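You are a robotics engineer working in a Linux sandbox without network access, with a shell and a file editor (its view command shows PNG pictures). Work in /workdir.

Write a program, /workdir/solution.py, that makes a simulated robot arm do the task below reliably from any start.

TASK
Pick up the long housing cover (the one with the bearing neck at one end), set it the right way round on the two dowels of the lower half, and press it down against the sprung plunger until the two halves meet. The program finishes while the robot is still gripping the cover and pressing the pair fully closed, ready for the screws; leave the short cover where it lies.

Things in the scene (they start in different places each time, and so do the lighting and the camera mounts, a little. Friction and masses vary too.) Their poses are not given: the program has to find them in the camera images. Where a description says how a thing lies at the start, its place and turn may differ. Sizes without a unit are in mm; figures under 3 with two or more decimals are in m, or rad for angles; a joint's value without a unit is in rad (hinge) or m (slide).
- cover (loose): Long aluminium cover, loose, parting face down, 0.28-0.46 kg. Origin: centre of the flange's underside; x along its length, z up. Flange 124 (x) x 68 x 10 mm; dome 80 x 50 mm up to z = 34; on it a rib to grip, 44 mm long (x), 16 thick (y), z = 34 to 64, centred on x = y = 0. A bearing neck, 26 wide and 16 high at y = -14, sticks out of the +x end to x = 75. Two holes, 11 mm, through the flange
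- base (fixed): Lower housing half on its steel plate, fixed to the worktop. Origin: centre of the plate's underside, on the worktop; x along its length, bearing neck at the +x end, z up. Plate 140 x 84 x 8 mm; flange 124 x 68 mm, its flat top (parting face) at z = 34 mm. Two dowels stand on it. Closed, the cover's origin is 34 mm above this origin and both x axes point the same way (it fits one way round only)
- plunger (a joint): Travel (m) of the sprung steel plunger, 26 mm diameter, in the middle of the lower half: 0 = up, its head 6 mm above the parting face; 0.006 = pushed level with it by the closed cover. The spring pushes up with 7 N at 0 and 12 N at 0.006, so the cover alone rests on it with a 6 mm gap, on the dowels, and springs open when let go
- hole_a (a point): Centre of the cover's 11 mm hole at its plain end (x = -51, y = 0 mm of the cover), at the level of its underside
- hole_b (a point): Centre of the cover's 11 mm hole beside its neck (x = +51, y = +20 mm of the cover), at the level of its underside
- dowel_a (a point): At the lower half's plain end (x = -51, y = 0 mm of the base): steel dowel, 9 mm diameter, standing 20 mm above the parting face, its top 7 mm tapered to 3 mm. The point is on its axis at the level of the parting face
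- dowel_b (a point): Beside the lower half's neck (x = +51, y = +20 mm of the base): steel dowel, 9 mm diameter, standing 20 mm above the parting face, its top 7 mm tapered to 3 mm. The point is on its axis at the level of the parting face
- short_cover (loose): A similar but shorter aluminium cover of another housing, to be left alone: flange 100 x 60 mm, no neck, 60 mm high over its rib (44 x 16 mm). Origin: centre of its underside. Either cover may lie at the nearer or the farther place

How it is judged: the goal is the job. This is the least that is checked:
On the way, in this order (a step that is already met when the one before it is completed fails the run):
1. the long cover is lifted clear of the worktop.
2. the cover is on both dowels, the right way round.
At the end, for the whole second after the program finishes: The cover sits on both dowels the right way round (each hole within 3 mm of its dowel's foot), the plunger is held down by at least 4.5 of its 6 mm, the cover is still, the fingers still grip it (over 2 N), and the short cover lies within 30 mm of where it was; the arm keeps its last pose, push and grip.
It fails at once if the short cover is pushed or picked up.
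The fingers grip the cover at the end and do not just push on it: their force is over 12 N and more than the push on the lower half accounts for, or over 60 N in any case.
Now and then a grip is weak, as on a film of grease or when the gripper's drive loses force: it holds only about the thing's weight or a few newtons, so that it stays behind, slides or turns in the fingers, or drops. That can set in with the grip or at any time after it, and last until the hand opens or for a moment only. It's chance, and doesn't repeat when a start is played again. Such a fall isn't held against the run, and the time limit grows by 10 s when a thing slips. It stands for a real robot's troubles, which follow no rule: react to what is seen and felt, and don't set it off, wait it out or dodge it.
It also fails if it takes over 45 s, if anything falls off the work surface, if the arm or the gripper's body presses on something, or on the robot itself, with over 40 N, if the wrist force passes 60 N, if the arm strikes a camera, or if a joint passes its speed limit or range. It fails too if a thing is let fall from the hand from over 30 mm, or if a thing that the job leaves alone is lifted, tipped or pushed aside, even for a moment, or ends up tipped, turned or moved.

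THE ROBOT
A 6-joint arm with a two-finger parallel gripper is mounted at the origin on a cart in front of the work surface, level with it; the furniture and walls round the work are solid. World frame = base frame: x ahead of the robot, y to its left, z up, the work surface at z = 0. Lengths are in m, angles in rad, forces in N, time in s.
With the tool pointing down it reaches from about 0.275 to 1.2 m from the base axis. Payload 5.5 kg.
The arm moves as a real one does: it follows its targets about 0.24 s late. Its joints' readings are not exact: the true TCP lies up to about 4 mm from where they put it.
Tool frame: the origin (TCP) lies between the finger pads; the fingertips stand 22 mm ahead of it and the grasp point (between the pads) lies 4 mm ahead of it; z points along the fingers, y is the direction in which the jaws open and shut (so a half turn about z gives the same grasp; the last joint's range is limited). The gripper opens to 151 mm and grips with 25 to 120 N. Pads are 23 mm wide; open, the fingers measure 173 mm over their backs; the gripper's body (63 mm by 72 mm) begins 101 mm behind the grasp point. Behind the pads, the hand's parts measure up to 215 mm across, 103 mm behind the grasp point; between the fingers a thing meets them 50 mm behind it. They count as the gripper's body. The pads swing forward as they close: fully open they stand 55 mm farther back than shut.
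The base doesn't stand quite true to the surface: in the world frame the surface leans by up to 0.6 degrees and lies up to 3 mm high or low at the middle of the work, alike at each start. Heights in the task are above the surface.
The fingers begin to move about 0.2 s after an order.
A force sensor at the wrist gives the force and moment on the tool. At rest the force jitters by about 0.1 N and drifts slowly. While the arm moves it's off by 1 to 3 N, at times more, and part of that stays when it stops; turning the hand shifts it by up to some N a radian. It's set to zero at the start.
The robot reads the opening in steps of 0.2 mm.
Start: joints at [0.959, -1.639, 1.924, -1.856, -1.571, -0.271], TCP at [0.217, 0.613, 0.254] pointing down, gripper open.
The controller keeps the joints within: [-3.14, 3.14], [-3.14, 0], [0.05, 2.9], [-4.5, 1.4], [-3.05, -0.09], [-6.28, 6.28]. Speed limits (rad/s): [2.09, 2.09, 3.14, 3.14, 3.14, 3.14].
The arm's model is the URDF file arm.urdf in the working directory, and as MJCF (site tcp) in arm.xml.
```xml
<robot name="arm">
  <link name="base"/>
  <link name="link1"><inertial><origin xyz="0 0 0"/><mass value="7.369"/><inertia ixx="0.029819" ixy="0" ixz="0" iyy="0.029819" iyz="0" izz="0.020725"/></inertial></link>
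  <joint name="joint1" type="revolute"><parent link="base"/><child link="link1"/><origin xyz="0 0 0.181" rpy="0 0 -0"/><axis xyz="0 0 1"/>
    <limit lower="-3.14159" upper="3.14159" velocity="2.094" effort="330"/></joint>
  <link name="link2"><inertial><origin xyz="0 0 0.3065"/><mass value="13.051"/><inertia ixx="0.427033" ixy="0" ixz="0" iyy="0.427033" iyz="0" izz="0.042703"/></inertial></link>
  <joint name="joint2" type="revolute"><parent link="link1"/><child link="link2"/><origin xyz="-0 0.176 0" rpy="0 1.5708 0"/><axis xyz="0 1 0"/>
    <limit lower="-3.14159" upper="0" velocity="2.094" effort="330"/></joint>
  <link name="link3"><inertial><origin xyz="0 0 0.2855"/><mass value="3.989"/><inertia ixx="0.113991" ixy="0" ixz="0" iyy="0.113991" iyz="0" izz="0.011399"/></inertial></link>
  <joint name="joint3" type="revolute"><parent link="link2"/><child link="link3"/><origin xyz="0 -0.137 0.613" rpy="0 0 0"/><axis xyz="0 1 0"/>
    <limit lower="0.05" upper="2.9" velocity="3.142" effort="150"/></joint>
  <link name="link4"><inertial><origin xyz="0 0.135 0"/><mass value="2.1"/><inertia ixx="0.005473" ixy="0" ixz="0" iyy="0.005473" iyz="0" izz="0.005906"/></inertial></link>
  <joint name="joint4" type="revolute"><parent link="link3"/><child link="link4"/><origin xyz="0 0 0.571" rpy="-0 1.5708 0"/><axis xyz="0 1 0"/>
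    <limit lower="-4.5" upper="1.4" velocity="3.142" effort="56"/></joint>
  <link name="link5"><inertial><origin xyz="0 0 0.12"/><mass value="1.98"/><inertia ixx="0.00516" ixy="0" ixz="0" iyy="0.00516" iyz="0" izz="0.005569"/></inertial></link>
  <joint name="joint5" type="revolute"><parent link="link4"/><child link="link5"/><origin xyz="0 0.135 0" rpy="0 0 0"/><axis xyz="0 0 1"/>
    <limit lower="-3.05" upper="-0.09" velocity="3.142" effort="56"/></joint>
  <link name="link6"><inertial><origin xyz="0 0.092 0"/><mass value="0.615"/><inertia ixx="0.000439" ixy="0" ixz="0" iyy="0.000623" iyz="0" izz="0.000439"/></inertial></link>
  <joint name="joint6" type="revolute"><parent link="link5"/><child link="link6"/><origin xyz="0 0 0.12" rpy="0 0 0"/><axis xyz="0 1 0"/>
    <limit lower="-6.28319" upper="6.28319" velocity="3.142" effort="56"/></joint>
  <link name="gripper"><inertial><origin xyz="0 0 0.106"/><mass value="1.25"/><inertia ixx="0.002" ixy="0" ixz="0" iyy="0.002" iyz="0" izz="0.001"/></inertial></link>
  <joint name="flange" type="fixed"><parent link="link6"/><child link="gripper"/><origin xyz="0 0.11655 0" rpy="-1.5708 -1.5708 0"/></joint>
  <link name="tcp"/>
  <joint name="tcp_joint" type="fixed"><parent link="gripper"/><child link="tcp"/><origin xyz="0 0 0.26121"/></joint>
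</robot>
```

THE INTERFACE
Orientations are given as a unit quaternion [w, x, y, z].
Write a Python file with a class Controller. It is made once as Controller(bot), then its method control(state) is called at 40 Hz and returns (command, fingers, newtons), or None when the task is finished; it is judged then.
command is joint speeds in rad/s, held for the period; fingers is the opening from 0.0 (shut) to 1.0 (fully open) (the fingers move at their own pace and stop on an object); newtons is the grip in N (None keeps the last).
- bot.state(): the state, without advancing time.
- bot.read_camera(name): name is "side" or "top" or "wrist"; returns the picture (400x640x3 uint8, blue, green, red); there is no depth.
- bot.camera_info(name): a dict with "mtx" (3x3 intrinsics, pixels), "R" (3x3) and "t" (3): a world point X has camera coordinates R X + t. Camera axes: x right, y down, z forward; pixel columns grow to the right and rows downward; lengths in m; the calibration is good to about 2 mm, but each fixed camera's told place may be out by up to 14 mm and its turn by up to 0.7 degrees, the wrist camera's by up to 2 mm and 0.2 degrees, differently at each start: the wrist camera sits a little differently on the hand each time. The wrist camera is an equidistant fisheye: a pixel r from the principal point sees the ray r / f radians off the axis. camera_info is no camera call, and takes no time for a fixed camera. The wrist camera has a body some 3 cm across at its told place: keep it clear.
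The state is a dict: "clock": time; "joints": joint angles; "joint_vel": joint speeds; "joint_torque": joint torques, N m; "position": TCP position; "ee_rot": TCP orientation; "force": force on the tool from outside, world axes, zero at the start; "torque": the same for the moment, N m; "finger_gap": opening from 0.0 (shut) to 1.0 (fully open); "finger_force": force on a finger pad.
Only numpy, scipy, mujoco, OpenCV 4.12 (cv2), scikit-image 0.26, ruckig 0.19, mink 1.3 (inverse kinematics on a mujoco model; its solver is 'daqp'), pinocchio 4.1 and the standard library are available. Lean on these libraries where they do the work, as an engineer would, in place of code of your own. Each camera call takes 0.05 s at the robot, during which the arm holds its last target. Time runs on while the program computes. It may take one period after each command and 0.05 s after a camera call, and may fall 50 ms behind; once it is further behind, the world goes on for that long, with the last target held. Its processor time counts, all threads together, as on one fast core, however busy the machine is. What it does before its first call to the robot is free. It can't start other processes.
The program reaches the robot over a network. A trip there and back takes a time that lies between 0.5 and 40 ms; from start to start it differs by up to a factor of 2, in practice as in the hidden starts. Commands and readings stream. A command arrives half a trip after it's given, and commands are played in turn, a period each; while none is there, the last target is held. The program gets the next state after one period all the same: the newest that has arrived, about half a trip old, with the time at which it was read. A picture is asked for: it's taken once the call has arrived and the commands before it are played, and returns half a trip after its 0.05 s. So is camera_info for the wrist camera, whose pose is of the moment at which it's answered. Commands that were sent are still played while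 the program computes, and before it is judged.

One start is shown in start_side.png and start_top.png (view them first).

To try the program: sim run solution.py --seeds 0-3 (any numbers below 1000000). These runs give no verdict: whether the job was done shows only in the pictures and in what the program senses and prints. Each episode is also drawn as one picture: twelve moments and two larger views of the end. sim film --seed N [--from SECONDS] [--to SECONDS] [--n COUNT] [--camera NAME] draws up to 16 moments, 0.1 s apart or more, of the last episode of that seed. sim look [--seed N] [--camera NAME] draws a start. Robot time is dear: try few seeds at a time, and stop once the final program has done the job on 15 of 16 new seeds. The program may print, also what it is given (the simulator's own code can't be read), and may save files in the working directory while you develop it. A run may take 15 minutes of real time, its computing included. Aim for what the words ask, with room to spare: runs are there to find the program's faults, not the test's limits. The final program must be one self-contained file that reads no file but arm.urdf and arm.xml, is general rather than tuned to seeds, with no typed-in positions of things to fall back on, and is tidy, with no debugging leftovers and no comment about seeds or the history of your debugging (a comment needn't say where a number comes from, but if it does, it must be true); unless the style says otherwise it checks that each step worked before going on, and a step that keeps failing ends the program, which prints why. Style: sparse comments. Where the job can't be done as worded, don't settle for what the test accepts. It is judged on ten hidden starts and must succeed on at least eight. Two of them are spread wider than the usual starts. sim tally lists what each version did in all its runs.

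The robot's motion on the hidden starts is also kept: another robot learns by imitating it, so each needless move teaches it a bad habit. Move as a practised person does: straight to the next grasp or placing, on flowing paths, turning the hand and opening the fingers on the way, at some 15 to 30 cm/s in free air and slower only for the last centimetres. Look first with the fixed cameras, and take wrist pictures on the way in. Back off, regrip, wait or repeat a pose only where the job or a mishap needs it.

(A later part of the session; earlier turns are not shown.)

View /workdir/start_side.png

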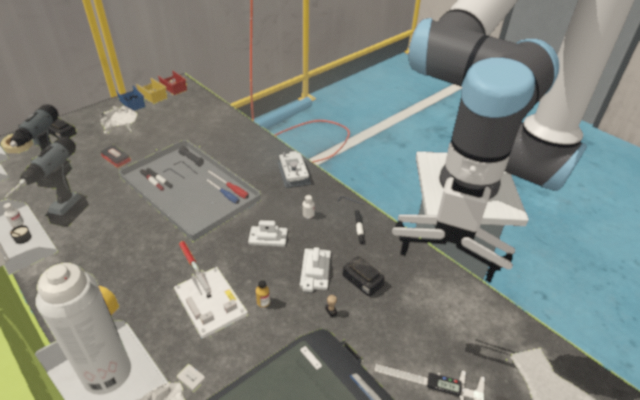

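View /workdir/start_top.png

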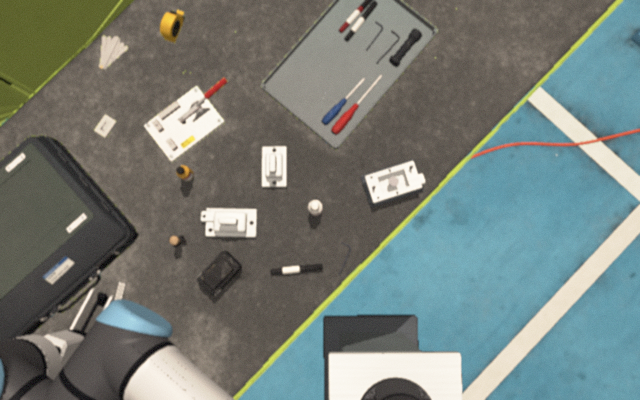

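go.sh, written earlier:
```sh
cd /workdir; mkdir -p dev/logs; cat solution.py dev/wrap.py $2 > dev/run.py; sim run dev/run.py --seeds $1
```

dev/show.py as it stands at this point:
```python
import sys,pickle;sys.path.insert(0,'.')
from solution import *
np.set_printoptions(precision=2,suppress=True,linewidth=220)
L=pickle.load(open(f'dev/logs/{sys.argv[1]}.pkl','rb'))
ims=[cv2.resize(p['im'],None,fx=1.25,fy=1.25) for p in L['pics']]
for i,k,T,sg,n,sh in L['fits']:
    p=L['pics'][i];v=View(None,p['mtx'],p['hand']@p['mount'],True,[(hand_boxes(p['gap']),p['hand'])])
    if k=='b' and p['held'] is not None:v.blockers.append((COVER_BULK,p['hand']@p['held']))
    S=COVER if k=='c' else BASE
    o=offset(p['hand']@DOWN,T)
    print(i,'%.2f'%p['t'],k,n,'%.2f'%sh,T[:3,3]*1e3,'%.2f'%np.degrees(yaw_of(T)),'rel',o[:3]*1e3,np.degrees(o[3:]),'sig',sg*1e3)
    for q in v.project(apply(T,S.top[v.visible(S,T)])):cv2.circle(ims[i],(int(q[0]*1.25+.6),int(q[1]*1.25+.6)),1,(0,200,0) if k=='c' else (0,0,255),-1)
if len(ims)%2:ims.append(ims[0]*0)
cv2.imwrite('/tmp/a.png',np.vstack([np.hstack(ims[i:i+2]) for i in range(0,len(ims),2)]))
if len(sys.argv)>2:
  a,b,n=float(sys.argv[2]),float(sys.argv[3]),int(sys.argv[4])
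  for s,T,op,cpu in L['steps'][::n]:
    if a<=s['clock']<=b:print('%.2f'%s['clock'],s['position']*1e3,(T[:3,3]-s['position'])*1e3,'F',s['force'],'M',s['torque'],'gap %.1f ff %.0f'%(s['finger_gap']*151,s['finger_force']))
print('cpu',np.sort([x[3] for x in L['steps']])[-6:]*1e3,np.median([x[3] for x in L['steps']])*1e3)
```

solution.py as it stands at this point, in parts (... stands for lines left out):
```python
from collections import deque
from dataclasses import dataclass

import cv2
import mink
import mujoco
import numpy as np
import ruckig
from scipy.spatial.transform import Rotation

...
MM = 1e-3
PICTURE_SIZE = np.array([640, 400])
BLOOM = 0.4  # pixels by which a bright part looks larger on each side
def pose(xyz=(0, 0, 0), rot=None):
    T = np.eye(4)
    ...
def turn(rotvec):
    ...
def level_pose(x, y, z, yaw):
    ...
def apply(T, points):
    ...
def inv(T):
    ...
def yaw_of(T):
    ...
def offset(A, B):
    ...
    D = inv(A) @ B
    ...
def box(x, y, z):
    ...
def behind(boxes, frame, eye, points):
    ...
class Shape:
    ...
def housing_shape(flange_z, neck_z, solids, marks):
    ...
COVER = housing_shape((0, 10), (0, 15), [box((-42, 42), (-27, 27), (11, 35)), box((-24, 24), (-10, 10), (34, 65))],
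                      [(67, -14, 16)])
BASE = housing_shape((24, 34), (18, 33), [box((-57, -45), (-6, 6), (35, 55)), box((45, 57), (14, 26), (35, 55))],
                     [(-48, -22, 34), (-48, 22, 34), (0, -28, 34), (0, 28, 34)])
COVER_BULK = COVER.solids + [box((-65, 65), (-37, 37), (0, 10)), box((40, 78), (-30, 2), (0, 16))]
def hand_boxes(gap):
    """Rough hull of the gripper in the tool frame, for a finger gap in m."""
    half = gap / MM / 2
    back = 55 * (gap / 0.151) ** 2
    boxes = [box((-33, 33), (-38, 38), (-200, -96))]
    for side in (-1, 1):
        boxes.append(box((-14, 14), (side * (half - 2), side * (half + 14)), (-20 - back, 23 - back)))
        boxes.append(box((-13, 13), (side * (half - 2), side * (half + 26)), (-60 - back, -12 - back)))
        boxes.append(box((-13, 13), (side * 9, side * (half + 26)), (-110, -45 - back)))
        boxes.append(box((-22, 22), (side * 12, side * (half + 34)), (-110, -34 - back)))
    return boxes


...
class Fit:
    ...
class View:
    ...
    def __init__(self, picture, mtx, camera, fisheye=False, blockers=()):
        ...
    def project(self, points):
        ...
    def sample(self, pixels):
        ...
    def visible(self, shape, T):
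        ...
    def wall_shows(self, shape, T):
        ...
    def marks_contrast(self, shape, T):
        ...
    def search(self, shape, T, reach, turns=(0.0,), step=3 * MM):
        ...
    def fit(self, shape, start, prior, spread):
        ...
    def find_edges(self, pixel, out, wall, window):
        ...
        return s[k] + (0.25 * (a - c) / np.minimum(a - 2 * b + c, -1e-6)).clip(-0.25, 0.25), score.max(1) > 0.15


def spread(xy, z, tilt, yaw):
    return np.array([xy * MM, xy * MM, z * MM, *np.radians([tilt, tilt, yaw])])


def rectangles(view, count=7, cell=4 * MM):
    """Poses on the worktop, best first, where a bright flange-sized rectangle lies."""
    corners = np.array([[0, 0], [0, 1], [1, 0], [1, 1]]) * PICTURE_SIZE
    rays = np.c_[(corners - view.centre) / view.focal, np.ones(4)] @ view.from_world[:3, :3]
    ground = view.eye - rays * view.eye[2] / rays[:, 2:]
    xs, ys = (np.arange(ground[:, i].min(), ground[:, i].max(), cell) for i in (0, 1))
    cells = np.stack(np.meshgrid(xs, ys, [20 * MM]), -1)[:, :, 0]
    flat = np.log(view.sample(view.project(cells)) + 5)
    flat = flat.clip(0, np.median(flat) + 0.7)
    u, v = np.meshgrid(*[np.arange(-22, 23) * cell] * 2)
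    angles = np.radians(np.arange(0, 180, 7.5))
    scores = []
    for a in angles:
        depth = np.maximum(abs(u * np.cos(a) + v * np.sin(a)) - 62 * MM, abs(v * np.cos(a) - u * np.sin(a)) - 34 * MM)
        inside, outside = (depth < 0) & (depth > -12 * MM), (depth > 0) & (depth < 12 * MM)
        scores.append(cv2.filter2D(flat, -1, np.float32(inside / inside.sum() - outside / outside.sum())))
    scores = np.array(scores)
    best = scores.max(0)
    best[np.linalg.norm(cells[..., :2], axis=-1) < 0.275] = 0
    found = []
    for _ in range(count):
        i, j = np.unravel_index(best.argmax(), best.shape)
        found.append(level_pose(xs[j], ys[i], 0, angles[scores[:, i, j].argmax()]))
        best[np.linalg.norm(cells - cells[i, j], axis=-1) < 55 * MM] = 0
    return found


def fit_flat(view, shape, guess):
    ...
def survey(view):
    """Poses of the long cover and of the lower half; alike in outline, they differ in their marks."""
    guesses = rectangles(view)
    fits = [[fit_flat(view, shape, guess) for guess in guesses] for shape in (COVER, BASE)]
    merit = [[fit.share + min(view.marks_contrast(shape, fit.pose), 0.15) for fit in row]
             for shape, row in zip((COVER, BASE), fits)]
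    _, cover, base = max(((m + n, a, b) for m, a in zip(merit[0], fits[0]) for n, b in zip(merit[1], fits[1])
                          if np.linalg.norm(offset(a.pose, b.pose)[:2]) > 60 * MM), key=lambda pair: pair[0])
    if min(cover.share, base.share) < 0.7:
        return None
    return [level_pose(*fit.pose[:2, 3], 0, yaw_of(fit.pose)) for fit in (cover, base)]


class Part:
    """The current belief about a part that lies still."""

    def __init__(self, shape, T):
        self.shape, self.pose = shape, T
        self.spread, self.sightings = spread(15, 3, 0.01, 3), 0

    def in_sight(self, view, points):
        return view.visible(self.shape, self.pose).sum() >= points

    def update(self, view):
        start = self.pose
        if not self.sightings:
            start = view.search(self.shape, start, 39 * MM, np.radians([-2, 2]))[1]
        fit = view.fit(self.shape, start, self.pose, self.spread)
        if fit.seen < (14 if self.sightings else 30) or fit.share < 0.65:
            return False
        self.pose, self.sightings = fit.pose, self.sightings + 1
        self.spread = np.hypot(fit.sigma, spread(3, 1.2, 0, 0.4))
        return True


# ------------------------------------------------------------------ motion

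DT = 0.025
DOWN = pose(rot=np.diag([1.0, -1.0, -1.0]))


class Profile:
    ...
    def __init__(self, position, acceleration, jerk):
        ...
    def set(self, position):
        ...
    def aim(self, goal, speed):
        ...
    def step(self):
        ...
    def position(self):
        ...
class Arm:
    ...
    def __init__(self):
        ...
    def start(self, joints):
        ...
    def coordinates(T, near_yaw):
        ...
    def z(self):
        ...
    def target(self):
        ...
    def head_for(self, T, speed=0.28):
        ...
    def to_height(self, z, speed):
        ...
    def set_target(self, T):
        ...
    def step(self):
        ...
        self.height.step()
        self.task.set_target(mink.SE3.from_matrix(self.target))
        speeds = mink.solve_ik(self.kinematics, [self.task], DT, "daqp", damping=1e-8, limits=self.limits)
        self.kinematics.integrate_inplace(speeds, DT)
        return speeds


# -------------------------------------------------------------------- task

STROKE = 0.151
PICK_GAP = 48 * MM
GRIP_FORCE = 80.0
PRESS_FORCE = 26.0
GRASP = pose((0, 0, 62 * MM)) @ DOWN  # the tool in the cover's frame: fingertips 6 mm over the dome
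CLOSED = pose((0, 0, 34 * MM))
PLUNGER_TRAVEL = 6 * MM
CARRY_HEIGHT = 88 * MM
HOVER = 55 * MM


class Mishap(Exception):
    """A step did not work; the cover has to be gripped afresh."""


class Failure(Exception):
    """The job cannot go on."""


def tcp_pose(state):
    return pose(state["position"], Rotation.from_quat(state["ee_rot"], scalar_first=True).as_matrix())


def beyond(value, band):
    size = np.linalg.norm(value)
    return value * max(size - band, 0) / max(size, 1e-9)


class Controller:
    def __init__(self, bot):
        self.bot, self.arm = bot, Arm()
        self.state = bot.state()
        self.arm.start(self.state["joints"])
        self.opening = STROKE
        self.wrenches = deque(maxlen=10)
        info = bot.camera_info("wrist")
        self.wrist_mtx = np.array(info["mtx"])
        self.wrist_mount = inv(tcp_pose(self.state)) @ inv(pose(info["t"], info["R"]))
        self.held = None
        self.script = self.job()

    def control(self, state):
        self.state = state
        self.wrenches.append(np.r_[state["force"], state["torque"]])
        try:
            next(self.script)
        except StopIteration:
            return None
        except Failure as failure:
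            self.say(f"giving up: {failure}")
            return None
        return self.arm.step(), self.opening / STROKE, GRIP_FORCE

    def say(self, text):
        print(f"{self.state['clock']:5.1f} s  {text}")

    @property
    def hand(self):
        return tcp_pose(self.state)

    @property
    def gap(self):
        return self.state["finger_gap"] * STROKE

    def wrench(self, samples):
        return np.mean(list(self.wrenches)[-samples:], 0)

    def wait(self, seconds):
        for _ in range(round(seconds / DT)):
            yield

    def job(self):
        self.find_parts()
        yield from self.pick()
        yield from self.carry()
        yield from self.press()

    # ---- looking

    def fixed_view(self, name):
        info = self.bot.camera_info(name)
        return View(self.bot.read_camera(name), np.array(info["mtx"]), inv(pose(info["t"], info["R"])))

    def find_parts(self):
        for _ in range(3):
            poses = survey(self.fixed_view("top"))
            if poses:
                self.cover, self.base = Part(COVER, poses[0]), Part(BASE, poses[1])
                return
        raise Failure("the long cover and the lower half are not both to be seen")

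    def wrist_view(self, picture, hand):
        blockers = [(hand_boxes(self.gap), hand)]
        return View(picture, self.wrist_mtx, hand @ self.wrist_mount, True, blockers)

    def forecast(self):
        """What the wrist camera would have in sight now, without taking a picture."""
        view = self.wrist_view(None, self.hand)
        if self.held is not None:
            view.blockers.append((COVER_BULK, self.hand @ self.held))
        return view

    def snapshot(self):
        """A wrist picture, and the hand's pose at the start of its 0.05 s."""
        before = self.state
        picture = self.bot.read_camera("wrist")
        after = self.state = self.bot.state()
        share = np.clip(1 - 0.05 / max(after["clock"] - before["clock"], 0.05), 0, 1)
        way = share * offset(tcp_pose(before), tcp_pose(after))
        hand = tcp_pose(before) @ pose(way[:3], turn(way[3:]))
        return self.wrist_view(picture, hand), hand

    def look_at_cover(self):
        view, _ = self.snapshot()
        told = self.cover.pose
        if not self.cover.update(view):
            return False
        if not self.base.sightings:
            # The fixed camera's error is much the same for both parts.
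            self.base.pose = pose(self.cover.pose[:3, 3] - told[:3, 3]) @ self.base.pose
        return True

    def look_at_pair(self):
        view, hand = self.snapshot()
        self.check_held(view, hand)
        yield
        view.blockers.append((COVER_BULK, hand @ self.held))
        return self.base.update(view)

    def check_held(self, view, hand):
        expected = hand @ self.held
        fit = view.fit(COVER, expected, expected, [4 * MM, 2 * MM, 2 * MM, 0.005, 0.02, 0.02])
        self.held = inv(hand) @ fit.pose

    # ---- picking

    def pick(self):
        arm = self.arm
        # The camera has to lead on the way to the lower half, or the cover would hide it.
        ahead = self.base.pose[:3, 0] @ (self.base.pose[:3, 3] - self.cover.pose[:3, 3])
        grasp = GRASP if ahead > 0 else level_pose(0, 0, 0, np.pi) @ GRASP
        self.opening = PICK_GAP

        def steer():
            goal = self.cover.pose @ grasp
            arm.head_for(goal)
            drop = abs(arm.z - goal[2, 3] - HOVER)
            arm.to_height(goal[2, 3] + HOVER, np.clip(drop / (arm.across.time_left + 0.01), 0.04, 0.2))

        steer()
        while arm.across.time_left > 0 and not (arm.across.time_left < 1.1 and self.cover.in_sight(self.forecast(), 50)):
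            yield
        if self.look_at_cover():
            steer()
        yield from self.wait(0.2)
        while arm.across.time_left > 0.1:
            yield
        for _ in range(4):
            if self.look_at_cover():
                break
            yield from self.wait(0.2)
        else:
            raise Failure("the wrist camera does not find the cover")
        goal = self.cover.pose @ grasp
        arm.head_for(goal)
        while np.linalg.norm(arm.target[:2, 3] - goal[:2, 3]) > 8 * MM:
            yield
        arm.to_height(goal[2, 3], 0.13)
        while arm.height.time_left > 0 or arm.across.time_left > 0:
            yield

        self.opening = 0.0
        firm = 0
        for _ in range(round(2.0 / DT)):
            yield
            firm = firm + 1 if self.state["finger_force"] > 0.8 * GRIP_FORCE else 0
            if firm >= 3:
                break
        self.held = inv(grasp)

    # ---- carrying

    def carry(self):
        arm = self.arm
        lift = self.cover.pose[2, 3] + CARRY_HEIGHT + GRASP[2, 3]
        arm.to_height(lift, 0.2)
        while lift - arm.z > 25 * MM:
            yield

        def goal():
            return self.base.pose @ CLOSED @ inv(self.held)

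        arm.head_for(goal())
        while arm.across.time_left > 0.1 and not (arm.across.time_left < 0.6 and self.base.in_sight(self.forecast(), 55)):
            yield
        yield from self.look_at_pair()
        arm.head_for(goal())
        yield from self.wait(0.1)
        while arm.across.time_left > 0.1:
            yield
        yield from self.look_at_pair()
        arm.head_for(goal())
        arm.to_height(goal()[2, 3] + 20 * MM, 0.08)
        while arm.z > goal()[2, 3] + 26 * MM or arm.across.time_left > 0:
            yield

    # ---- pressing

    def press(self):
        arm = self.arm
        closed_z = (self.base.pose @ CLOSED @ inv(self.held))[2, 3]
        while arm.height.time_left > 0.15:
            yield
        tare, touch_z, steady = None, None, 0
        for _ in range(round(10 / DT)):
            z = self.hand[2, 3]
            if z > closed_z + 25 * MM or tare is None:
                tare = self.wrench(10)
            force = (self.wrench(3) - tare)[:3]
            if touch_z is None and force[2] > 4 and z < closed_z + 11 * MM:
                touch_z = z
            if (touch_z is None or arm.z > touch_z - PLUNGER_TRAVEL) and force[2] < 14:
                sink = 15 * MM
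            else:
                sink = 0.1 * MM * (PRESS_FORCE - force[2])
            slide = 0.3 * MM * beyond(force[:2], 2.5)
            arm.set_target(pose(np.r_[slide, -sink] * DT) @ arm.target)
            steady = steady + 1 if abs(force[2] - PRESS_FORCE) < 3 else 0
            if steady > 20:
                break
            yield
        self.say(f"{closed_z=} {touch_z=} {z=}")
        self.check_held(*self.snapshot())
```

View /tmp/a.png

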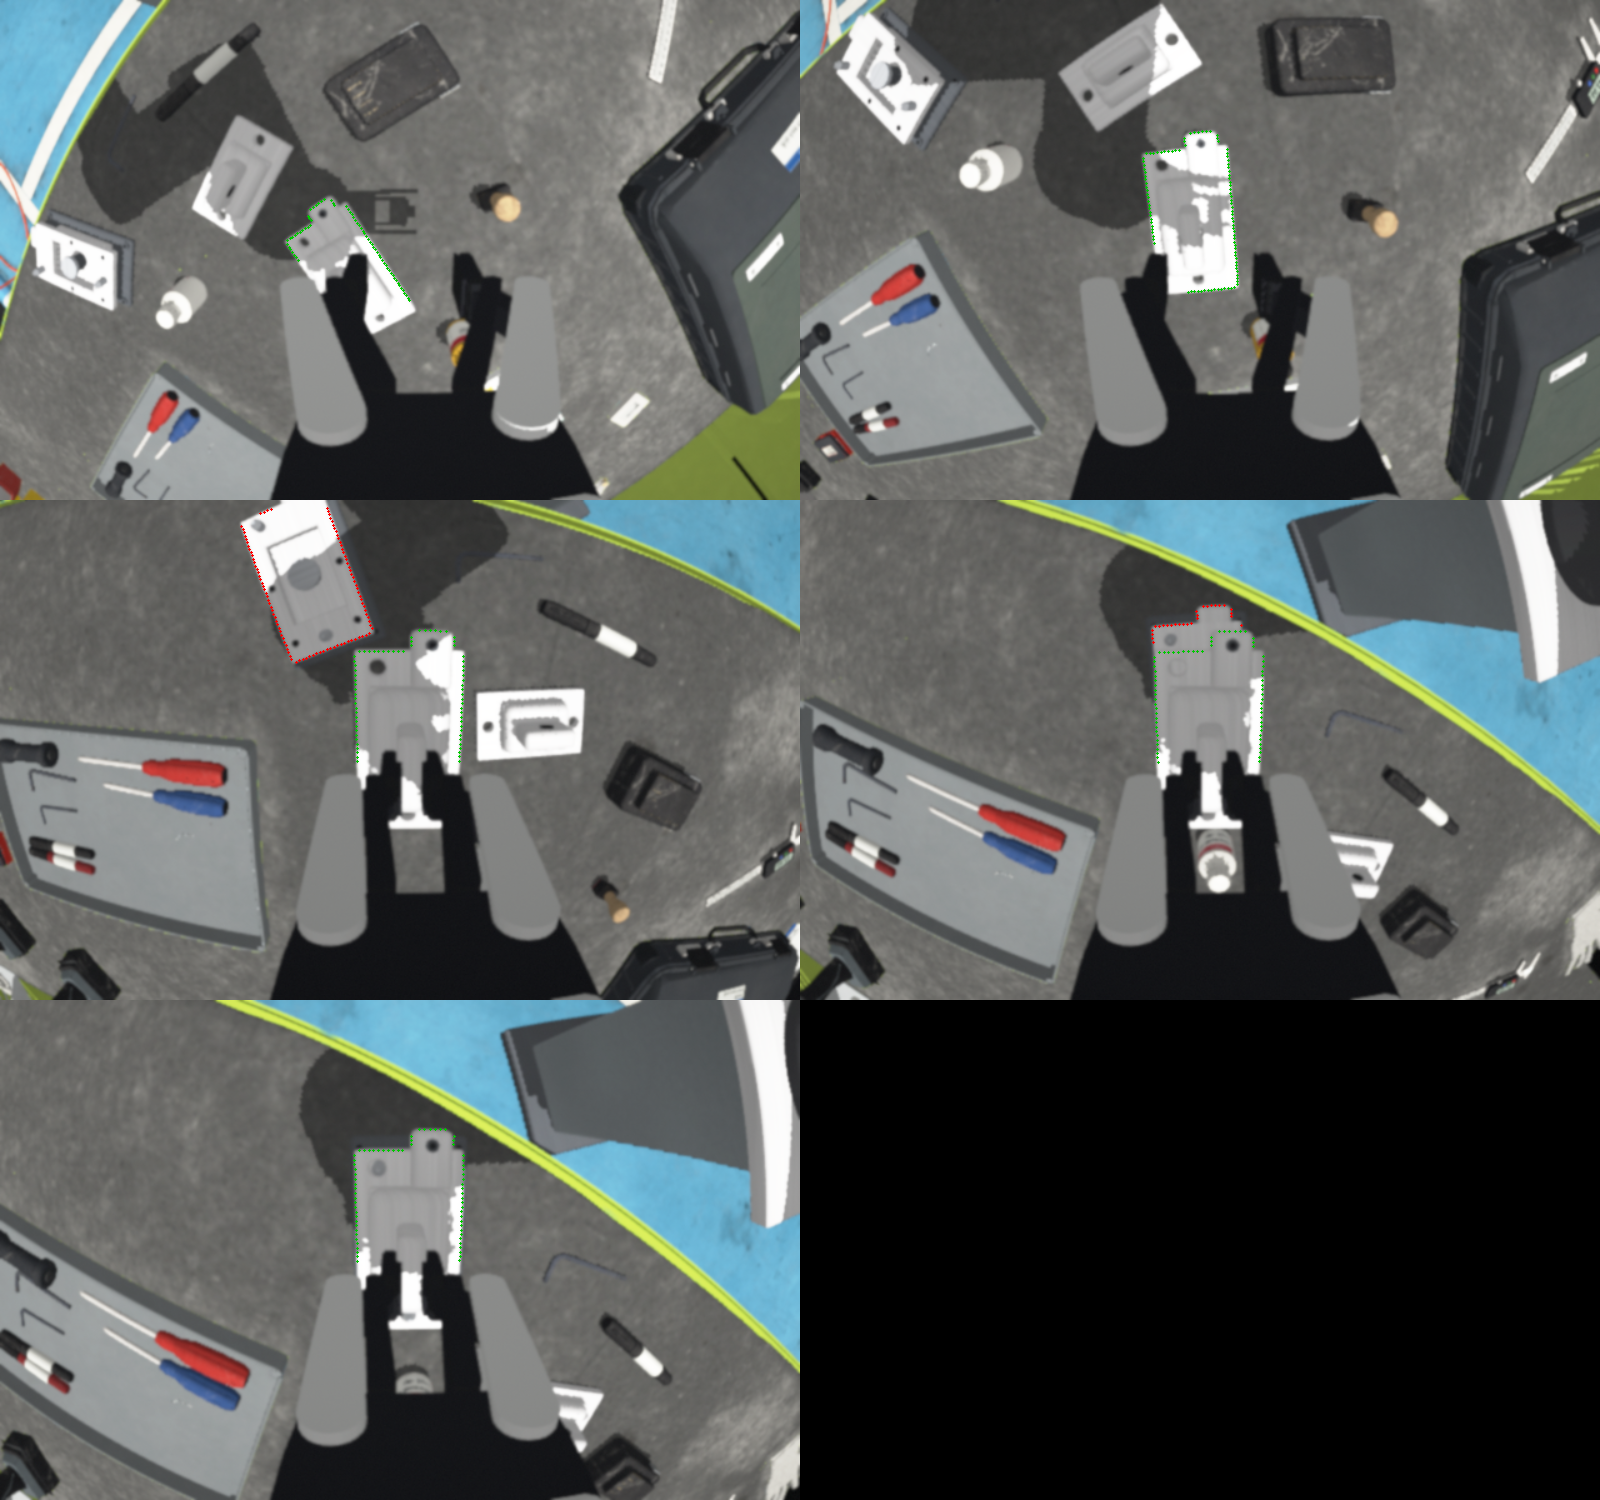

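```bash
cd /workdir; cat > dev/tri.py <<'E'
import sys,pickle;sys.path.insert(0,'.')
from solution import *
from scipy.optimize import least_squares
np.set_printoptions(precision=1,suppress=True,linewidth=220)
L=pickle.load(open('dev/logs/0.pkl','rb'))
V=[View(None,p['mtx'],p['hand']@p['mount'],True) for p in L['pics']]
def tri(obs):
    r=least_squares(lambda X:np.concatenate([V[i].project(X)-np.array(uv)/1.25 for i,uv in obs]),[.5,.3,.05]);print(r.x*1e3,r.fun)
tri([(0,(167,318)),(1,(170,180)),(3,(418,381))])
tri([(0,(507,207)),(1,(585,223)),(2,(620,413))])
d=pickle.load(open('dev/p_0.pkl','rb'));c=d['top'][1];cam=inv(pose(c['t'],c['R']))
mount,mtx=L['pics'][0]['mount'],L['pics'][0]['mtx']
for s in range(40):
    C,B=survey(View(cv2.imread(f'dev/looks/top_{s}.png'),c['mtx'],cam))
    a=Arm();a.start(d['state']['joints']);T=C@GRASP;T[2,3]=.15;a.set_target(T);G=B@GRASP;a.head_for(G);h=[];o=[]
    while a.across.time_left>0:
        a.across.step();h.append(a.target)
    n=len(h)
    for left in (1.4,1.2,1.,.8,.6,.4,.3,.2,.1):
        H=h[max(0,n-int(left/DT)-10)];v=View(None,mtx,H@mount,True,[(hand_boxes(.0105),H),(COVER_BULK,H@inv(GRASP))]);o.append(v.visible(BASE,B).sum())
    print(s,C[:2,3]*1e3,B[:2,3]*1e3,'%.0f %.0f T=%.1f ahead %.0f'%(np.degrees(yaw_of(C)),np.degrees(yaw_of(B)),n*DT,1e3*B[:3,0]@(B[:3,3]-C[:3,3])),np.array(o))
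E
python dev/tri.py
```

```text
[562.4 204.   66.6] [-0.2  0.3  1.2 -3.  -3.   1.9]
[456.6 505.5  51.9] [ 0.  -0.3  0.  -0.5 -0.7  0.8]
0 [539.8 372.2] [524.6  54.6] -149 -107 T=1.8 ahead 308 [83 79 78 84 99 91 74 52 28]
1 [568.3 412.8] [493. 142.] -167 -74 T=1.6 ahead 239 [119 119 119  74  92  93  83  76  47]
2 [539.2 222.6] [588.6  53.2] 40 -102 T=2.1 ahead 155 [119 120  94  85  71  59  45  28  19]
3 [547.2 187.8] [592.   28.5] -155 -86 T=1.4 ahead 162 [117 117 117 117  99  84  60  46  25]
4 [586.6 257. ] [582.2  60.3] 164 -103 T=1.6 ahead 193 [118 118 117 117  92  79  56  43  24]
5 [538.5 272.3] [574.6 123.4] 25 -96 T=1.9 ahead 144 [120 119  92  80  67  58  44  27  19]
6 [473.8 340.5] [559.7 173.4] 105 -95 T=2.3 ahead 158 [ 0 43 64 68 65 61 48 40 21]
7 [647.  272.6] [653.8  24.5] 21 -99 T=1.9 ahead 244 [120 119 119 119  87  66  46  38  25]
8 [446.3 330.8] [513.4 102.3] 76 -79 T=2.2 ahead 237 [ 73 119 119  91  68  59  43  33  21]
9 [477.5 410.7] [573.8  83.1] 66 -81 T=2.2 ahead 339 [120 119 119 119  93  71  47  39  25]
10 [654.2 318.9] [643.1  38.8] -96 -101 T=1.7 ahead 277 [ 0  0  0 45 79 84 49 38 27]
11 [495.3 415.7] [553.5  38. ] 23 -107 T=2.0 ahead 345 [119 119 119  99  89  85  76  68  46]
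12 [575.7 244.9] [427.8 219.6] -117 -103 T=1.2 ahead 57 [119 119 119 119 119  84  62  54  26]
13 [633.1 272.3] [660.   10.4] 156 -97 T=1.8 ahead 256 [119 118 118 117 101  84  60  46  25]
14 [503.5 254.5] [641.6 -19.3] -38 -76 T=1.7 ahead 299 [ 0  0  2 44 75 82 59 39 28]
15 [395.9 354.8] [630.3 -13. ] 93 -105 T=2.3 ahead 293 [  0  15  66  92 113  76  66  63  48]
16 [601.3 359.8] [479.2 128.1] -123 -95 T=1.5 ahead 242 [ 0  0  0 38 74 95 81 56 28]
17 [374.2 269.5] [577.8 183.1] -40 -94 T=1.4 ahead 74 [ 25  25  29  58 112 106  78  63  54]
18 [498.2 308.7] [515.6 113.5] 144 -104 T=1.8 ahead 185 [ 75  93 112 114  84  72  52  41  23]
19 [550.2 296.7] [556.7 121.7] -132 -104 T=1.3 ahead 168 [100 100 100 101 102  93  73  54  26]
20 [392.2 330.6] [595.4 161.9] -70 -88 T=1.5 ahead 174 [ 30  31  38  63  98 101  84  75  59]
21 [472.6 329.4] [637.1  24. ] 39 -105 T=2.1 ahead 251 [119 118  81  88  89  80  72  60  31]
22 [454.4 348. ] [585.3  46.7] 170 -86 T=1.8 ahead 311 [118 118 118 117 116  97  82  72  58]
23 [647.4 258.7] [629.2  17.4] 32 -105 T=2.1 ahead 238 [118 119 119 100  77  60  44  35  22]
24 [554.2 305.9] [637.9  -9.4] 140 -90 T=2.0 ahead 315 [ 87 119 118 117 107  86  64  50  25]
25 [524.8 257.5] [620.5  24. ] 163 -96 T=1.7 ahead 223 [ 91 105 117 117 108  83  71  54  27]
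26 [404.6 307.8] [587.6  70.6] 122 -83 T=2.3 ahead 259 [  4  65  94 110  84  73  59  47  23]
27 [625.2 306.9] [489.7 176. ] -59 -97 T=1.2 ahead 147 [118 118 118 118 119 101  79  68  48]
28 [596.  259.6] [648.1  34.1] -164 -105 T=1.5 ahead 204 [116 116 116 116 117  93  78  65  31]
29 [543.1 265.8] [614.8  12.5] -164 -98 T=1.6 ahead 241 [117 117 117 116 117  94  77  65  30]
30 [583.  256.5] [523.6  93. ] 78 -88 T=2.4 ahead 161 [ 0 49 63 65 60 49 38 25 16]
31 [589.6 282.1] [598.1 102.9] 129 -91 T=2.1 ahead 179 [ 74 102 111  84  74  58  42  31  22]
32 [416.2 314.3] [535.8 213.1] -136 -96 T=1.1 ahead 89 [118 118 118 118 120 102  72  66  57]
33 [544.8 310.3] [541.5 119.7] -98 -98 T=1.3 ahead 189 [49 49 50 59 80 84 50 39 27]
34 [349.6 356.8] [556.3  95.9] -177 -83 T=1.8 ahead 283 [117 117 116 117 117 102  84  72  58]
35 [510.5 366.7] [605.8  48.1] 106 -75 T=2.5 ahead 332 [108 118 118 119  86  67  47  34  24]
36 [583.4 195.9] [574.2  22.1] 50 -93 T=2.1 ahead 174 [56 99 96 77 63 53 40 28 18]
37 [553.8 243.8] [513.1  72. ] 172 -84 T=1.7 ahead 167 [119 119 119 106  76  55  39  29  24]
38 [498.7 235.6] [617.2   7.4] 95 -86 T=2.5 ahead 237 [31 71 89 81 72 65 48 37 22]
39 [474.1 232.6] [606.   41.3] 113 -96 T=2.2 ahead 177 [ 0 34 61 77 69 64 59 46 25]
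```

```bash
cd /workdir; python - <<'E'
s=open('solution.py').read()
s='"""Pick up the long housing cover, set it on the dowels of the lower half and press the pair closed."""\n'+s
s=s.replace("(side * (half - 2), side * (half + 26)), (-60","(side * (half + 5), side * (half + 26)), (-60").replace("(side * 9, side","(side * 10, side")
a=s.index("def rectangles");b=s.index("    flat = np.log(view.sample")
s=s[:a]+'''def rectangles(view, low, high, count, cell=4 * MM):
    """Poses on the worktop between two corners, best first, where a bright flange-sized rectangle lies."""
    xs, ys = (np.arange(low[i], high[i], cell) for i in (0, 1))
    cells = np.stack(np.meshgrid(xs, ys, [20 * MM]), -1)[:, :, 0]
'''+s[b:]
s=s.replace("< 0.275] = 0","< LEAST_REACH] = 0").replace("MM = 1e-3\n","MM = 1e-3\nLEAST_REACH = 0.275\n")
s=s.replace('''    guesses = rectangles(view)
''','''    corners = np.array([[0, 0], [0, 1], [1, 0], [1, 1]]) * PICTURE_SIZE
    rays = np.c_[(corners - view.centre) / view.focal, np.ones(4)] @ view.from_world[:3, :3]
    ground = view.eye - rays * view.eye[2] / rays[:, 2:]
    guesses = rectangles(view, ground.min(0), ground.max(0), 8)
''')
s=s.replace('''class Part:''','''def find_fallen_cover(view, near, base):
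    """The cover's pose after a fall: flat on the worktop, or leaning or lying on something."""
    fits = []
    for guess in rectangles(view, near[:2] - 0.16, near[:2] + 0.16, 3):
        for height in (0, 25 * MM, 45 * MM):
            # Raised along the line of sight, so that it stays on the same pixels.
            ray = view.eye - apply(guess, [0, 0, 20 * MM])
            lift = base[2, 3] + height
            place = pose([*(ray[:2] / ray[2] * (lift - 10 * MM)), lift]) @ guess
            for end in (0, np.pi):
                start = view.search(COVER, place @ level_pose(0, 0, 0, end), 12 * MM, np.radians([-6, 0, 6]))[1]
                fit = view.fit(COVER, start, start, spread(10, 15, 10, 8) if height else spread(10, 3, 0.01, 8))
                fit = view.fit(COVER, fit.pose, start, spread(20, 20, 15, 10)) if height else fit
                if fit.seen >= 45 and fit.share > 0.6 and view.marks_contrast(COVER, fit.pose) > 0.15:
                    fits.append((fit.share + 0.05 * (height == 0), fit.pose))
    return max(fits, key=lambda fit: fit[0])[1] if fits else None


class Part:''')
s=s[:s.index("# -------------------------------------------------------------------- task")]
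s+='''# -------------------------------------------------------------------- task

STROKE = 0.151
PICK_GAP = 44 * MM
GRIP_FORCE = 90.0
FIRM_FORCE = 70.0
PRESS_FORCE = 26.0
GRASP = pose((0, 0, 60 * MM)) @ DOWN  # the tool in the cover's frame: fingertips 4 mm over the dome
CLOSED = pose((0, 0, 34 * MM))
PLUNGER_TRAVEL = 6 * MM
DOWEL_HEIGHT = 20 * MM
CARRY_HEIGHT = 88 * MM
HOVER = 55 * MM
LOOK_HEIGHT = 0.17
ATTEMPTS = 5


class Failure(Exception):
    """The job cannot go on."""


class Mishap(Exception):
    """A step did not work and can be tried again."""


class PoorGrip(Mishap):
    """The cover rests on something, between the fingers, but is not held properly."""


class Lost(Mishap):
    """The cover is not between the fingers."""


class Misplaced(Mishap):
    """The cover is held but does not go onto the dowels."""


def tcp_pose(state):
    return pose(state["position"], Rotation.from_quat(state["ee_rot"], scalar_first=True).as_matrix())


def beyond(vector, band):
    size = np.linalg.norm(vector)
    return vector * max(size - band, 0) / max(size, 1e-9)


def has_slid(before, after):
    way = offset(before, after)
    return np.linalg.norm(way[:3]) > 4.5 * MM or abs(way[4]) > np.radians(3.5)


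class Controller:
    def __init__(self, bot):
        self.arm = Arm()
        self.bot, self.state = bot, bot.state()
        self.arm.start(self.state["joints"])
        info = bot.camera_info("wrist")
        self.wrist_mtx = np.array(info["mtx"])
        self.wrist_mount = inv(tcp_pose(self.state)) @ inv(pose(info["t"], info["R"]))
        self.opening = STROKE
        self.forces = deque(maxlen=12)
        self.cover = self.base = self.grasp = None
        self.held = self.held_spread = None  # the cover in the tool frame, while gripped
        self.script = self.job()

    def control(self, state):
        self.state = state
        self.forces.append(state["force"])
        try:
            next(self.script)
        except StopIteration:
            return None
        except Failure as failure:
            self.say(f"giving up: {failure}")
            return None
        return self.arm.step(), self.opening / STROKE, GRIP_FORCE

    def job(self):
        self.find_parts()
        mishap = None
        for _ in range(ATTEMPTS):
            try:
                if isinstance(mishap, Misplaced):
                    yield from self.back_off()
                else:
                    if isinstance(mishap, PoorGrip):
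                        yield from self.let_go()
                    else:
                        if mishap:
                            yield from self.find_cover_again()
                        yield from self.approach()
                    yield from self.grip()
                if isinstance(mishap, Misplaced) or not self.on_dowels(self.cover.pose):
                    yield from self.carry()
                yield from self.press()
                return
            except Mishap as caught:
                mishap = caught
                self.say(mishap)
        raise Failure(f"{ATTEMPTS} attempts failed, the last because {mishap}")

    def say(self, text):
        print(f"{self.state['clock']:5.1f} s  {text}")

    @property
    def hand(self):
        return tcp_pose(self.state)

    @property
    def gap(self):
        return self.state["finger_gap"] * STROKE

    @property
    def closed_hand(self):
        return self.base.pose @ CLOSED @ inv(self.held)

    def force(self, samples):
        return np.mean(list(self.forces)[-samples:], 0)

    def on_dowels(self, cover):
        way = offset(self.base.pose @ CLOSED, cover)
        return (np.linalg.norm(way[:2]) < 4 * MM and abs(way[2] - 3 * MM) < 8 * MM
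                and abs(way[5]) < np.radians(3) and np.linalg.norm(way[3:5]) < np.radians(7))

    def until(self, condition):
        while not condition():
            yield
            if self.held is not None and self.gap < 5 * MM:
                raise Lost("the cover has left the fingers")

    def wait(self, seconds):
        end = self.state["clock"] + seconds
        yield from self.until(lambda: self.state["clock"] >= end)

    # ---- looking

    def find_parts(self):
        info = self.bot.camera_info("top")
        for _ in range(3):
            poses = survey(View(self.bot.read_camera("top"), np.array(info["mtx"]), inv(pose(info["t"], info["R"]))))
            if poses:
                break
        else:
            raise Failure("the long cover and the lower half are not both to be seen")
        cover, base = poses
        self.cover, self.base = Part(COVER, cover), Part(BASE, base)
        # The camera has to lead on the way to the lower half, or the cover and the hand would hide it.
        neck_leads = base[:3, 0] @ (base[:3, 3] - cover[:3, 3]) > 0
        self.grasp = GRASP if neck_leads else level_pose(0, 0, 0, np.pi) @ GRASP

    def wrist_view(self, picture, hand):
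        return View(picture, self.wrist_mtx, hand @ self.wrist_mount, True, [(hand_boxes(self.gap), hand)])

    def in_sight(self, part, points):
        view = self.wrist_view(None, self.hand)
        if self.held is not None:
            view.blockers.append((COVER_BULK, self.hand @ self.held))
        return view.visible(part.shape, part.pose).sum() >= points

    def snapshot(self):
        """A wrist picture, and the hand's pose at the start of its 0.05 s."""
        before = self.state
        picture = self.bot.read_camera("wrist")
        after = self.state = self.bot.state()
        share = 1 - 0.05 / max(after["clock"] - before["clock"], 0.05)
        way = share * offset(tcp_pose(before), tcp_pose(after))
        hand = tcp_pose(before) @ pose(way[:3], turn(way[3:]))
        return self.wrist_view(picture, hand), hand

    def look_at_cover(self):
        view, _ = self.snapshot()
        before = self.cover.pose
        found = self.cover.update(view)
        if found and self.base.unconfirmed:
            # The fixed camera's error is much the same for both parts.
            self.base.pose = pose(self.cover.pose[:3, 3] - before[:3, 3]) @ self.base.pose
        return found

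    def look_at_pair(self):
        view, hand = self.snapshot()
        self.measure_held(view, hand)
        view.blockers.append((COVER_BULK, hand @ self.held))
        return self.base.update(view)

    def measure_held(self, view, hand):
        """Update the cover's pose in the fingers, where it can slide and pitch."""
        expected = hand @ self.held
        loose = np.array([8 * MM, 2 * MM, 8 * MM, 0.003, 0.1, 0.015])
        fit = view.fit(COVER, expected, expected, self.held_spread)
        best = view.fit(COVER, expected, expected, loose)
        if min(fit.share, best.share) < 0.85:
            for slide, pitch in product((0, 12 * MM), np.radians([-24, -16, -8, 0, 8, 16, 24])):
                if slide or pitch:
                    start = hand @ pose((0, 0, slide)) @ pose(rot=turn((0, pitch, 0))) @ inv(self.grasp)
                    other = view.fit(COVER, start, start, loose)
                    best = other if other.seen > best.seen + 3 else best
        if best.seen > fit.seen + 3 and has_slid(expected, best.pose):
            self.say("the cover has slid in the fingers")
            fit = best
        if fit.share < 0.5:
            return False
        self.held = inv(hand) @ fit.pose
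        self.held_spread = np.hypot(fit.sigma, spread(0.5, 0.5, 0.1, 0.1))
        return True

    # ---- picking

    def steer_over_cover(self):
        goal = self.cover.pose @ self.grasp
        self.arm.head_for(goal)
        hover = goal[2, 3] + HOVER
        self.arm.to_height(hover, np.clip(abs(self.arm.z - hover) / (self.arm.across.time_left + 0.01), 0.04, 0.2))

    def approach(self):
        across = self.arm.across
        self.opening = PICK_GAP
        self.steer_over_cover()
        if self.cover.unconfirmed:
            yield from self.until(lambda: across.time_left < 0.1
                                  or across.time_left < 1.1 and self.in_sight(self.cover, 55))
            if self.look_at_cover():
                self.steer_over_cover()
            yield from self.wait(0.2)
        yield from self.until(lambda: across.time_left < 0.1)
        if not self.look_at_cover():
            raise Lost("the cover is not where it was expected")

    def grip(self):
        arm, goal = self.arm, self.cover.pose @ self.grasp
        arm.head_for(goal)
        yield from self.until(lambda: np.linalg.norm(offset(arm.target, goal)[:2]) < 8 * MM or not arm.across.time_left)
        arm.to_height(goal[2, 3], 0.13)
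        tare = self.force(12)
        while arm.across.time_left or arm.height.time_left:
            yield
            if np.linalg.norm(self.force(2) - tare) > 15:
                arm.set_target(self.hand)
                raise Lost("the fingers met something on the way down")
        self.opening = 0.0
        for _ in range(round(1.5 / DT)):
            yield
            if self.state["finger_force"] > FIRM_FORCE and self.gap < 20 * MM:
                break
        if not 5 * MM < self.gap < 20 * MM:
            raise Lost("the fingers did not close on the rib")
        self.held, self.held_spread = inv(self.grasp), spread(3, 2, 0.2, 1)
        if self.state["finger_force"] < FIRM_FORCE:
            raise PoorGrip("the grip is weak")

    # ---- placing

    def lift(self):
        height = self.base.pose[2, 3] + CARRY_HEIGHT + GRASP[2, 3]
        self.arm.to_height(max(height, self.cover.pose[2, 3] + 45 * MM + GRASP[2, 3]), 0.2)
        yield from self.until(lambda: self.arm.height.time_left < 0.3)

    def carry(self):
        arm = self.arm
        yield from self.lift()
        arm.head_for(self.closed_hand)
        yield from self.until(lambda: arm.across.time_left < 0.45
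                              or arm.across.time_left < 0.7 and self.in_sight(self.base, 65))
        self.look_at_pair()
        arm.head_for(self.closed_hand)
        yield from self.wait(0.15)
        yield from self.until(lambda: arm.across.time_left < 0.15)
        self.look_at_pair()
        if self.base.unconfirmed:
            raise Misplaced("the wrist camera has not found the lower half")
        goal = self.closed_hand
        arm.head_for(goal)
        yield from self.until(lambda: arm.across.time_left < 0.4)
        arm.to_height(goal[2, 3] + DOWEL_HEIGHT + 2 * MM, 0.08)
        yield from self.until(lambda: arm.height.time_left < 0.1 and not arm.across.time_left)

    def press(self):
        """Feel the way down the dowels, over the plunger's travel and onto the parting face."""
        arm, closed_z = self.arm, self.closed_hand[2, 3]
        tare, touch_z = self.force(12), None
        lowest, progress_time, steady = np.inf, 0.0, 0
        while steady < 10:
            z, now = self.hand[2, 3], self.state["clock"]
            if z > closed_z + DOWEL_HEIGHT + 5 * MM:
                tare = self.force(12)
            force = self.force(2) - tare
            push = force[2]
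            entered = z < closed_z + PLUNGER_TRAVEL + 4 * MM
            if entered and touch_z is None and push > 4.5:
                touch_z = z
            if z < lowest - 0.5 * MM:
                lowest, progress_time = z, now
            wanted, free_below = (PRESS_FORCE, 16) if entered else (14, 6)
            if push < free_below and (touch_z is None or arm.z > touch_z - PLUNGER_TRAVEL - 0.5 * MM):
                sink = 15 * MM * DT
            else:
                # The target runs ahead of the lagging arm: on a hard contact that lead is taken back.
                lead = z - arm.z - (2.5 if entered else 0.8) * MM
                sink = -lead if lead > 0 and push >= free_below else 0.1 * MM * (wanted - push) * DT
            arm.set_target(pose([*(0.12 * MM * DT * beyond(force[:2], 2.5)), -sink]) @ arm.target)
            steady = steady + 1 if entered and abs(push - PRESS_FORCE) < 4 else 0
            if now - progress_time > (4.0 if entered else 2.0):
                raise Misplaced("the cover is stuck on the dowels")
            if z < closed_z - 25 * MM:
                raise Lost("the cover met nothing on the way down")
            yield
            if self.gap < 5 * MM:
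                raise Lost("the cover has left the fingers")
        self.confirm_closed(touch_z - self.hand[2, 3], push)

    def confirm_closed(self, travel, push):
        view, hand = self.snapshot()
        seen = self.measure_held(view, hand)
        cover = hand @ self.held
        if not seen or not self.on_dowels(cover):
            raise Misplaced("the cover does not sit on the dowels")
        if self.state["finger_force"] < FIRM_FORCE:
            raise PoorGrip("the grip has weakened")
        if has_slid(inv(self.grasp), self.held) or travel > PLUNGER_TRAVEL + 2.5 * MM:
            raise PoorGrip("the fingers have slid on the rib")
        if travel < PLUNGER_TRAVEL - 1.5 * MM:
            raise PoorGrip(f"the plunger went down only {travel / MM:.1f} mm")
        self.say(f"closed: {travel / MM:.1f} mm from the plunger's touch, pressing with {push:.0f} N, "
                 f"gripping with {self.state['finger_force']:.0f} N")

    # ---- recovering

    def back_off(self):
        self.cover.pose = self.hand @ self.held
        yield from self.lift()
        self.arm.head_for(self.base.pose @ CLOSED @ pose(self.grasp[:3, 0] * -70 * MM) @ self.grasp)
        yield from self.until(lambda: not self.arm.across.time_left)
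        self.base.forget()

    def let_go(self):
        cover = self.hand @ self.held
        self.held, self.opening = None, PICK_GAP
        if self.on_dowels(cover):
            cover = pose((*cover[:2, 3], PLUNGER_TRAVEL + (self.base.pose @ CLOSED)[2, 3]), self.base.pose[:3, :3])
            self.arm.to_height(self.arm.z + PLUNGER_TRAVEL + 2 * MM, 0.03)
        self.cover.pose, self.cover.spread = cover, spread(3, 1, 1, 1)
        yield from self.wait(0.7)
        if not self.look_at_cover():
            raise Lost("the cover is not where it was let go")

    def find_cover_again(self):
        arm = self.arm
        near = self.cover.pose if self.held is None else self.hand @ self.held
        self.held, self.opening = None, PICK_GAP
        if arm.z < CARRY_HEIGHT + GRASP[2, 3] - 20 * MM:
            arm.set_target(arm.target)
            yield from self.wait(0.3)
        arm.to_height(LOOK_HEIGHT, 0.2)
        yield from self.until(lambda: arm.z > LOOK_HEIGHT - 40 * MM)
        yaw = arm.across.position[2]
        for back, side in ((40, 0), (110, 0), (40, 70), (40, -70)):
            arm.head_for(level_pose(*near[:2, 3], 0, yaw) @ pose((-back * MM, side * MM, 0)) @ DOWN)
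            yield from self.until(lambda: not arm.across.time_left and not arm.height.time_left)
            yield from self.wait(0.2)
            found = find_fallen_cover(self.snapshot()[0], near[:3, 3], self.base.pose)
            if found is not None:
                leaning = found[2, 2] < 0.99999
                self.cover.pose, self.cover.unconfirmed = found, False
                self.cover.spread = spread(4, 4, 3 if leaning else 0.01, 2)
                return
        raise Failure("the cover is not to be found right way up near where it was lost")
'''
a=s.index("class Part:");b=s.index("# ------------------------------------------------------------------ motion")
s=s[:a]+'''class Part:
    """The belief about a part that lies still; unconfirmed until the wrist camera has found it."""

    def __init__(self, shape, T):
        self.shape, self.pose = shape, T
        self.forget()

    def forget(self):
        self.spread, self.unconfirmed = spread(15, 3, 0.01, 3), True

    def update(self, view):
        start = self.pose
        if self.unconfirmed:
            start = view.search(self.shape, start, 39 * MM, np.radians([-2, 2]))[1]
        fit = view.fit(self.shape, start, self.pose, self.spread)
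        if fit.seen < (30 if self.unconfirmed else 14) or fit.share < 0.6:
            return False
        self.pose, self.unconfirmed = fit.pose, False
        self.spread = np.hypot(fit.sigma, spread(3, 1.2, 0, 0.4))
        return True


'''+s[b:]
s=s.replace("from dataclasses import dataclass\n","from dataclasses import dataclass\nfrom itertools import product\n")
open('solution.py','w').write(s)
s=open('dev/show.py').read()
s=s.replace("for i,k,T,sg,n,sh in L['fits']:","cnt={}\nfor i,k,T,sg,n,sh in L['fits']:\n    cnt[i,k]=cnt.get((i,k),0)+1\n    if cnt[i,k]>2:continue")
open('dev/show.py','w').write(s)
E
bash dev/go.sh 20-23
```

```text
seed 20: ran (9.68 s, 0.25 s of it while the program computed)
  peaks (forces smoothed over 0.04 s; joint_speed as a share of its limit): {'wrist_N': 27.95, 'joint_speed': 0.41}
  printed:
      8.4 s  closed: 5.9 mm from the plunger's touch, pressing with 29 N, gripping with 97 N
    log 2
seed 21: ran (10.32 s, 0.37 s of it while the program computed)
  peaks (forces smoothed over 0.04 s; joint_speed as a share of its limit): {'wrist_N': 24.71, 'joint_speed': 0.43}
  printed:
      9.0 s  closed: 5.9 mm from the plunger's touch, pressing with 27 N, gripping with 97 N
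    log 1
seed 22: ran (10.22 s, 0.34 s of it while the program computed)
  peaks (forces smoothed over 0.04 s; joint_speed as a share of its limit): {'wrist_N': 38.18, 'joint_speed': 0.63}
  printed:
      8.9 s  closed: 5.7 mm from the plunger's touch, pressing with 22 N, gripping with 96 N
    log 3
seed 23: ran (32.98 s, 0.89 s of it while the program computed)
  peaks (forces smoothed over 0.04 s; joint_speed as a share of its limit): {'wrist_N': 19.94, 'joint_speed': 0.45}
  printed:
      6.7 s  the cover has slid in the fingers
      9.8 s  the cover is stuck on the dowels
     15.3 s  the cover is stuck on the dowels
     20.8 s  the cover is stuck on the dowels
     26.3 s  the cover is stuck on the dowels
     31.7 s  the cover is stuck on the dowels
     31.7 s  giving up: 5 attempts failed, the last because the cover is stuck on the dowels
    log 4
seed 20 drawn, picture: /workdir/pics/film_7_20.png
seed 21 drawn, picture: /workdir/pics/film_7_21.png
seed 22 drawn, picture: /workdir/pics/film_7_22.png
seed 23 drawn, picture: /workdir/pics/film_7_23.png
4 run
```

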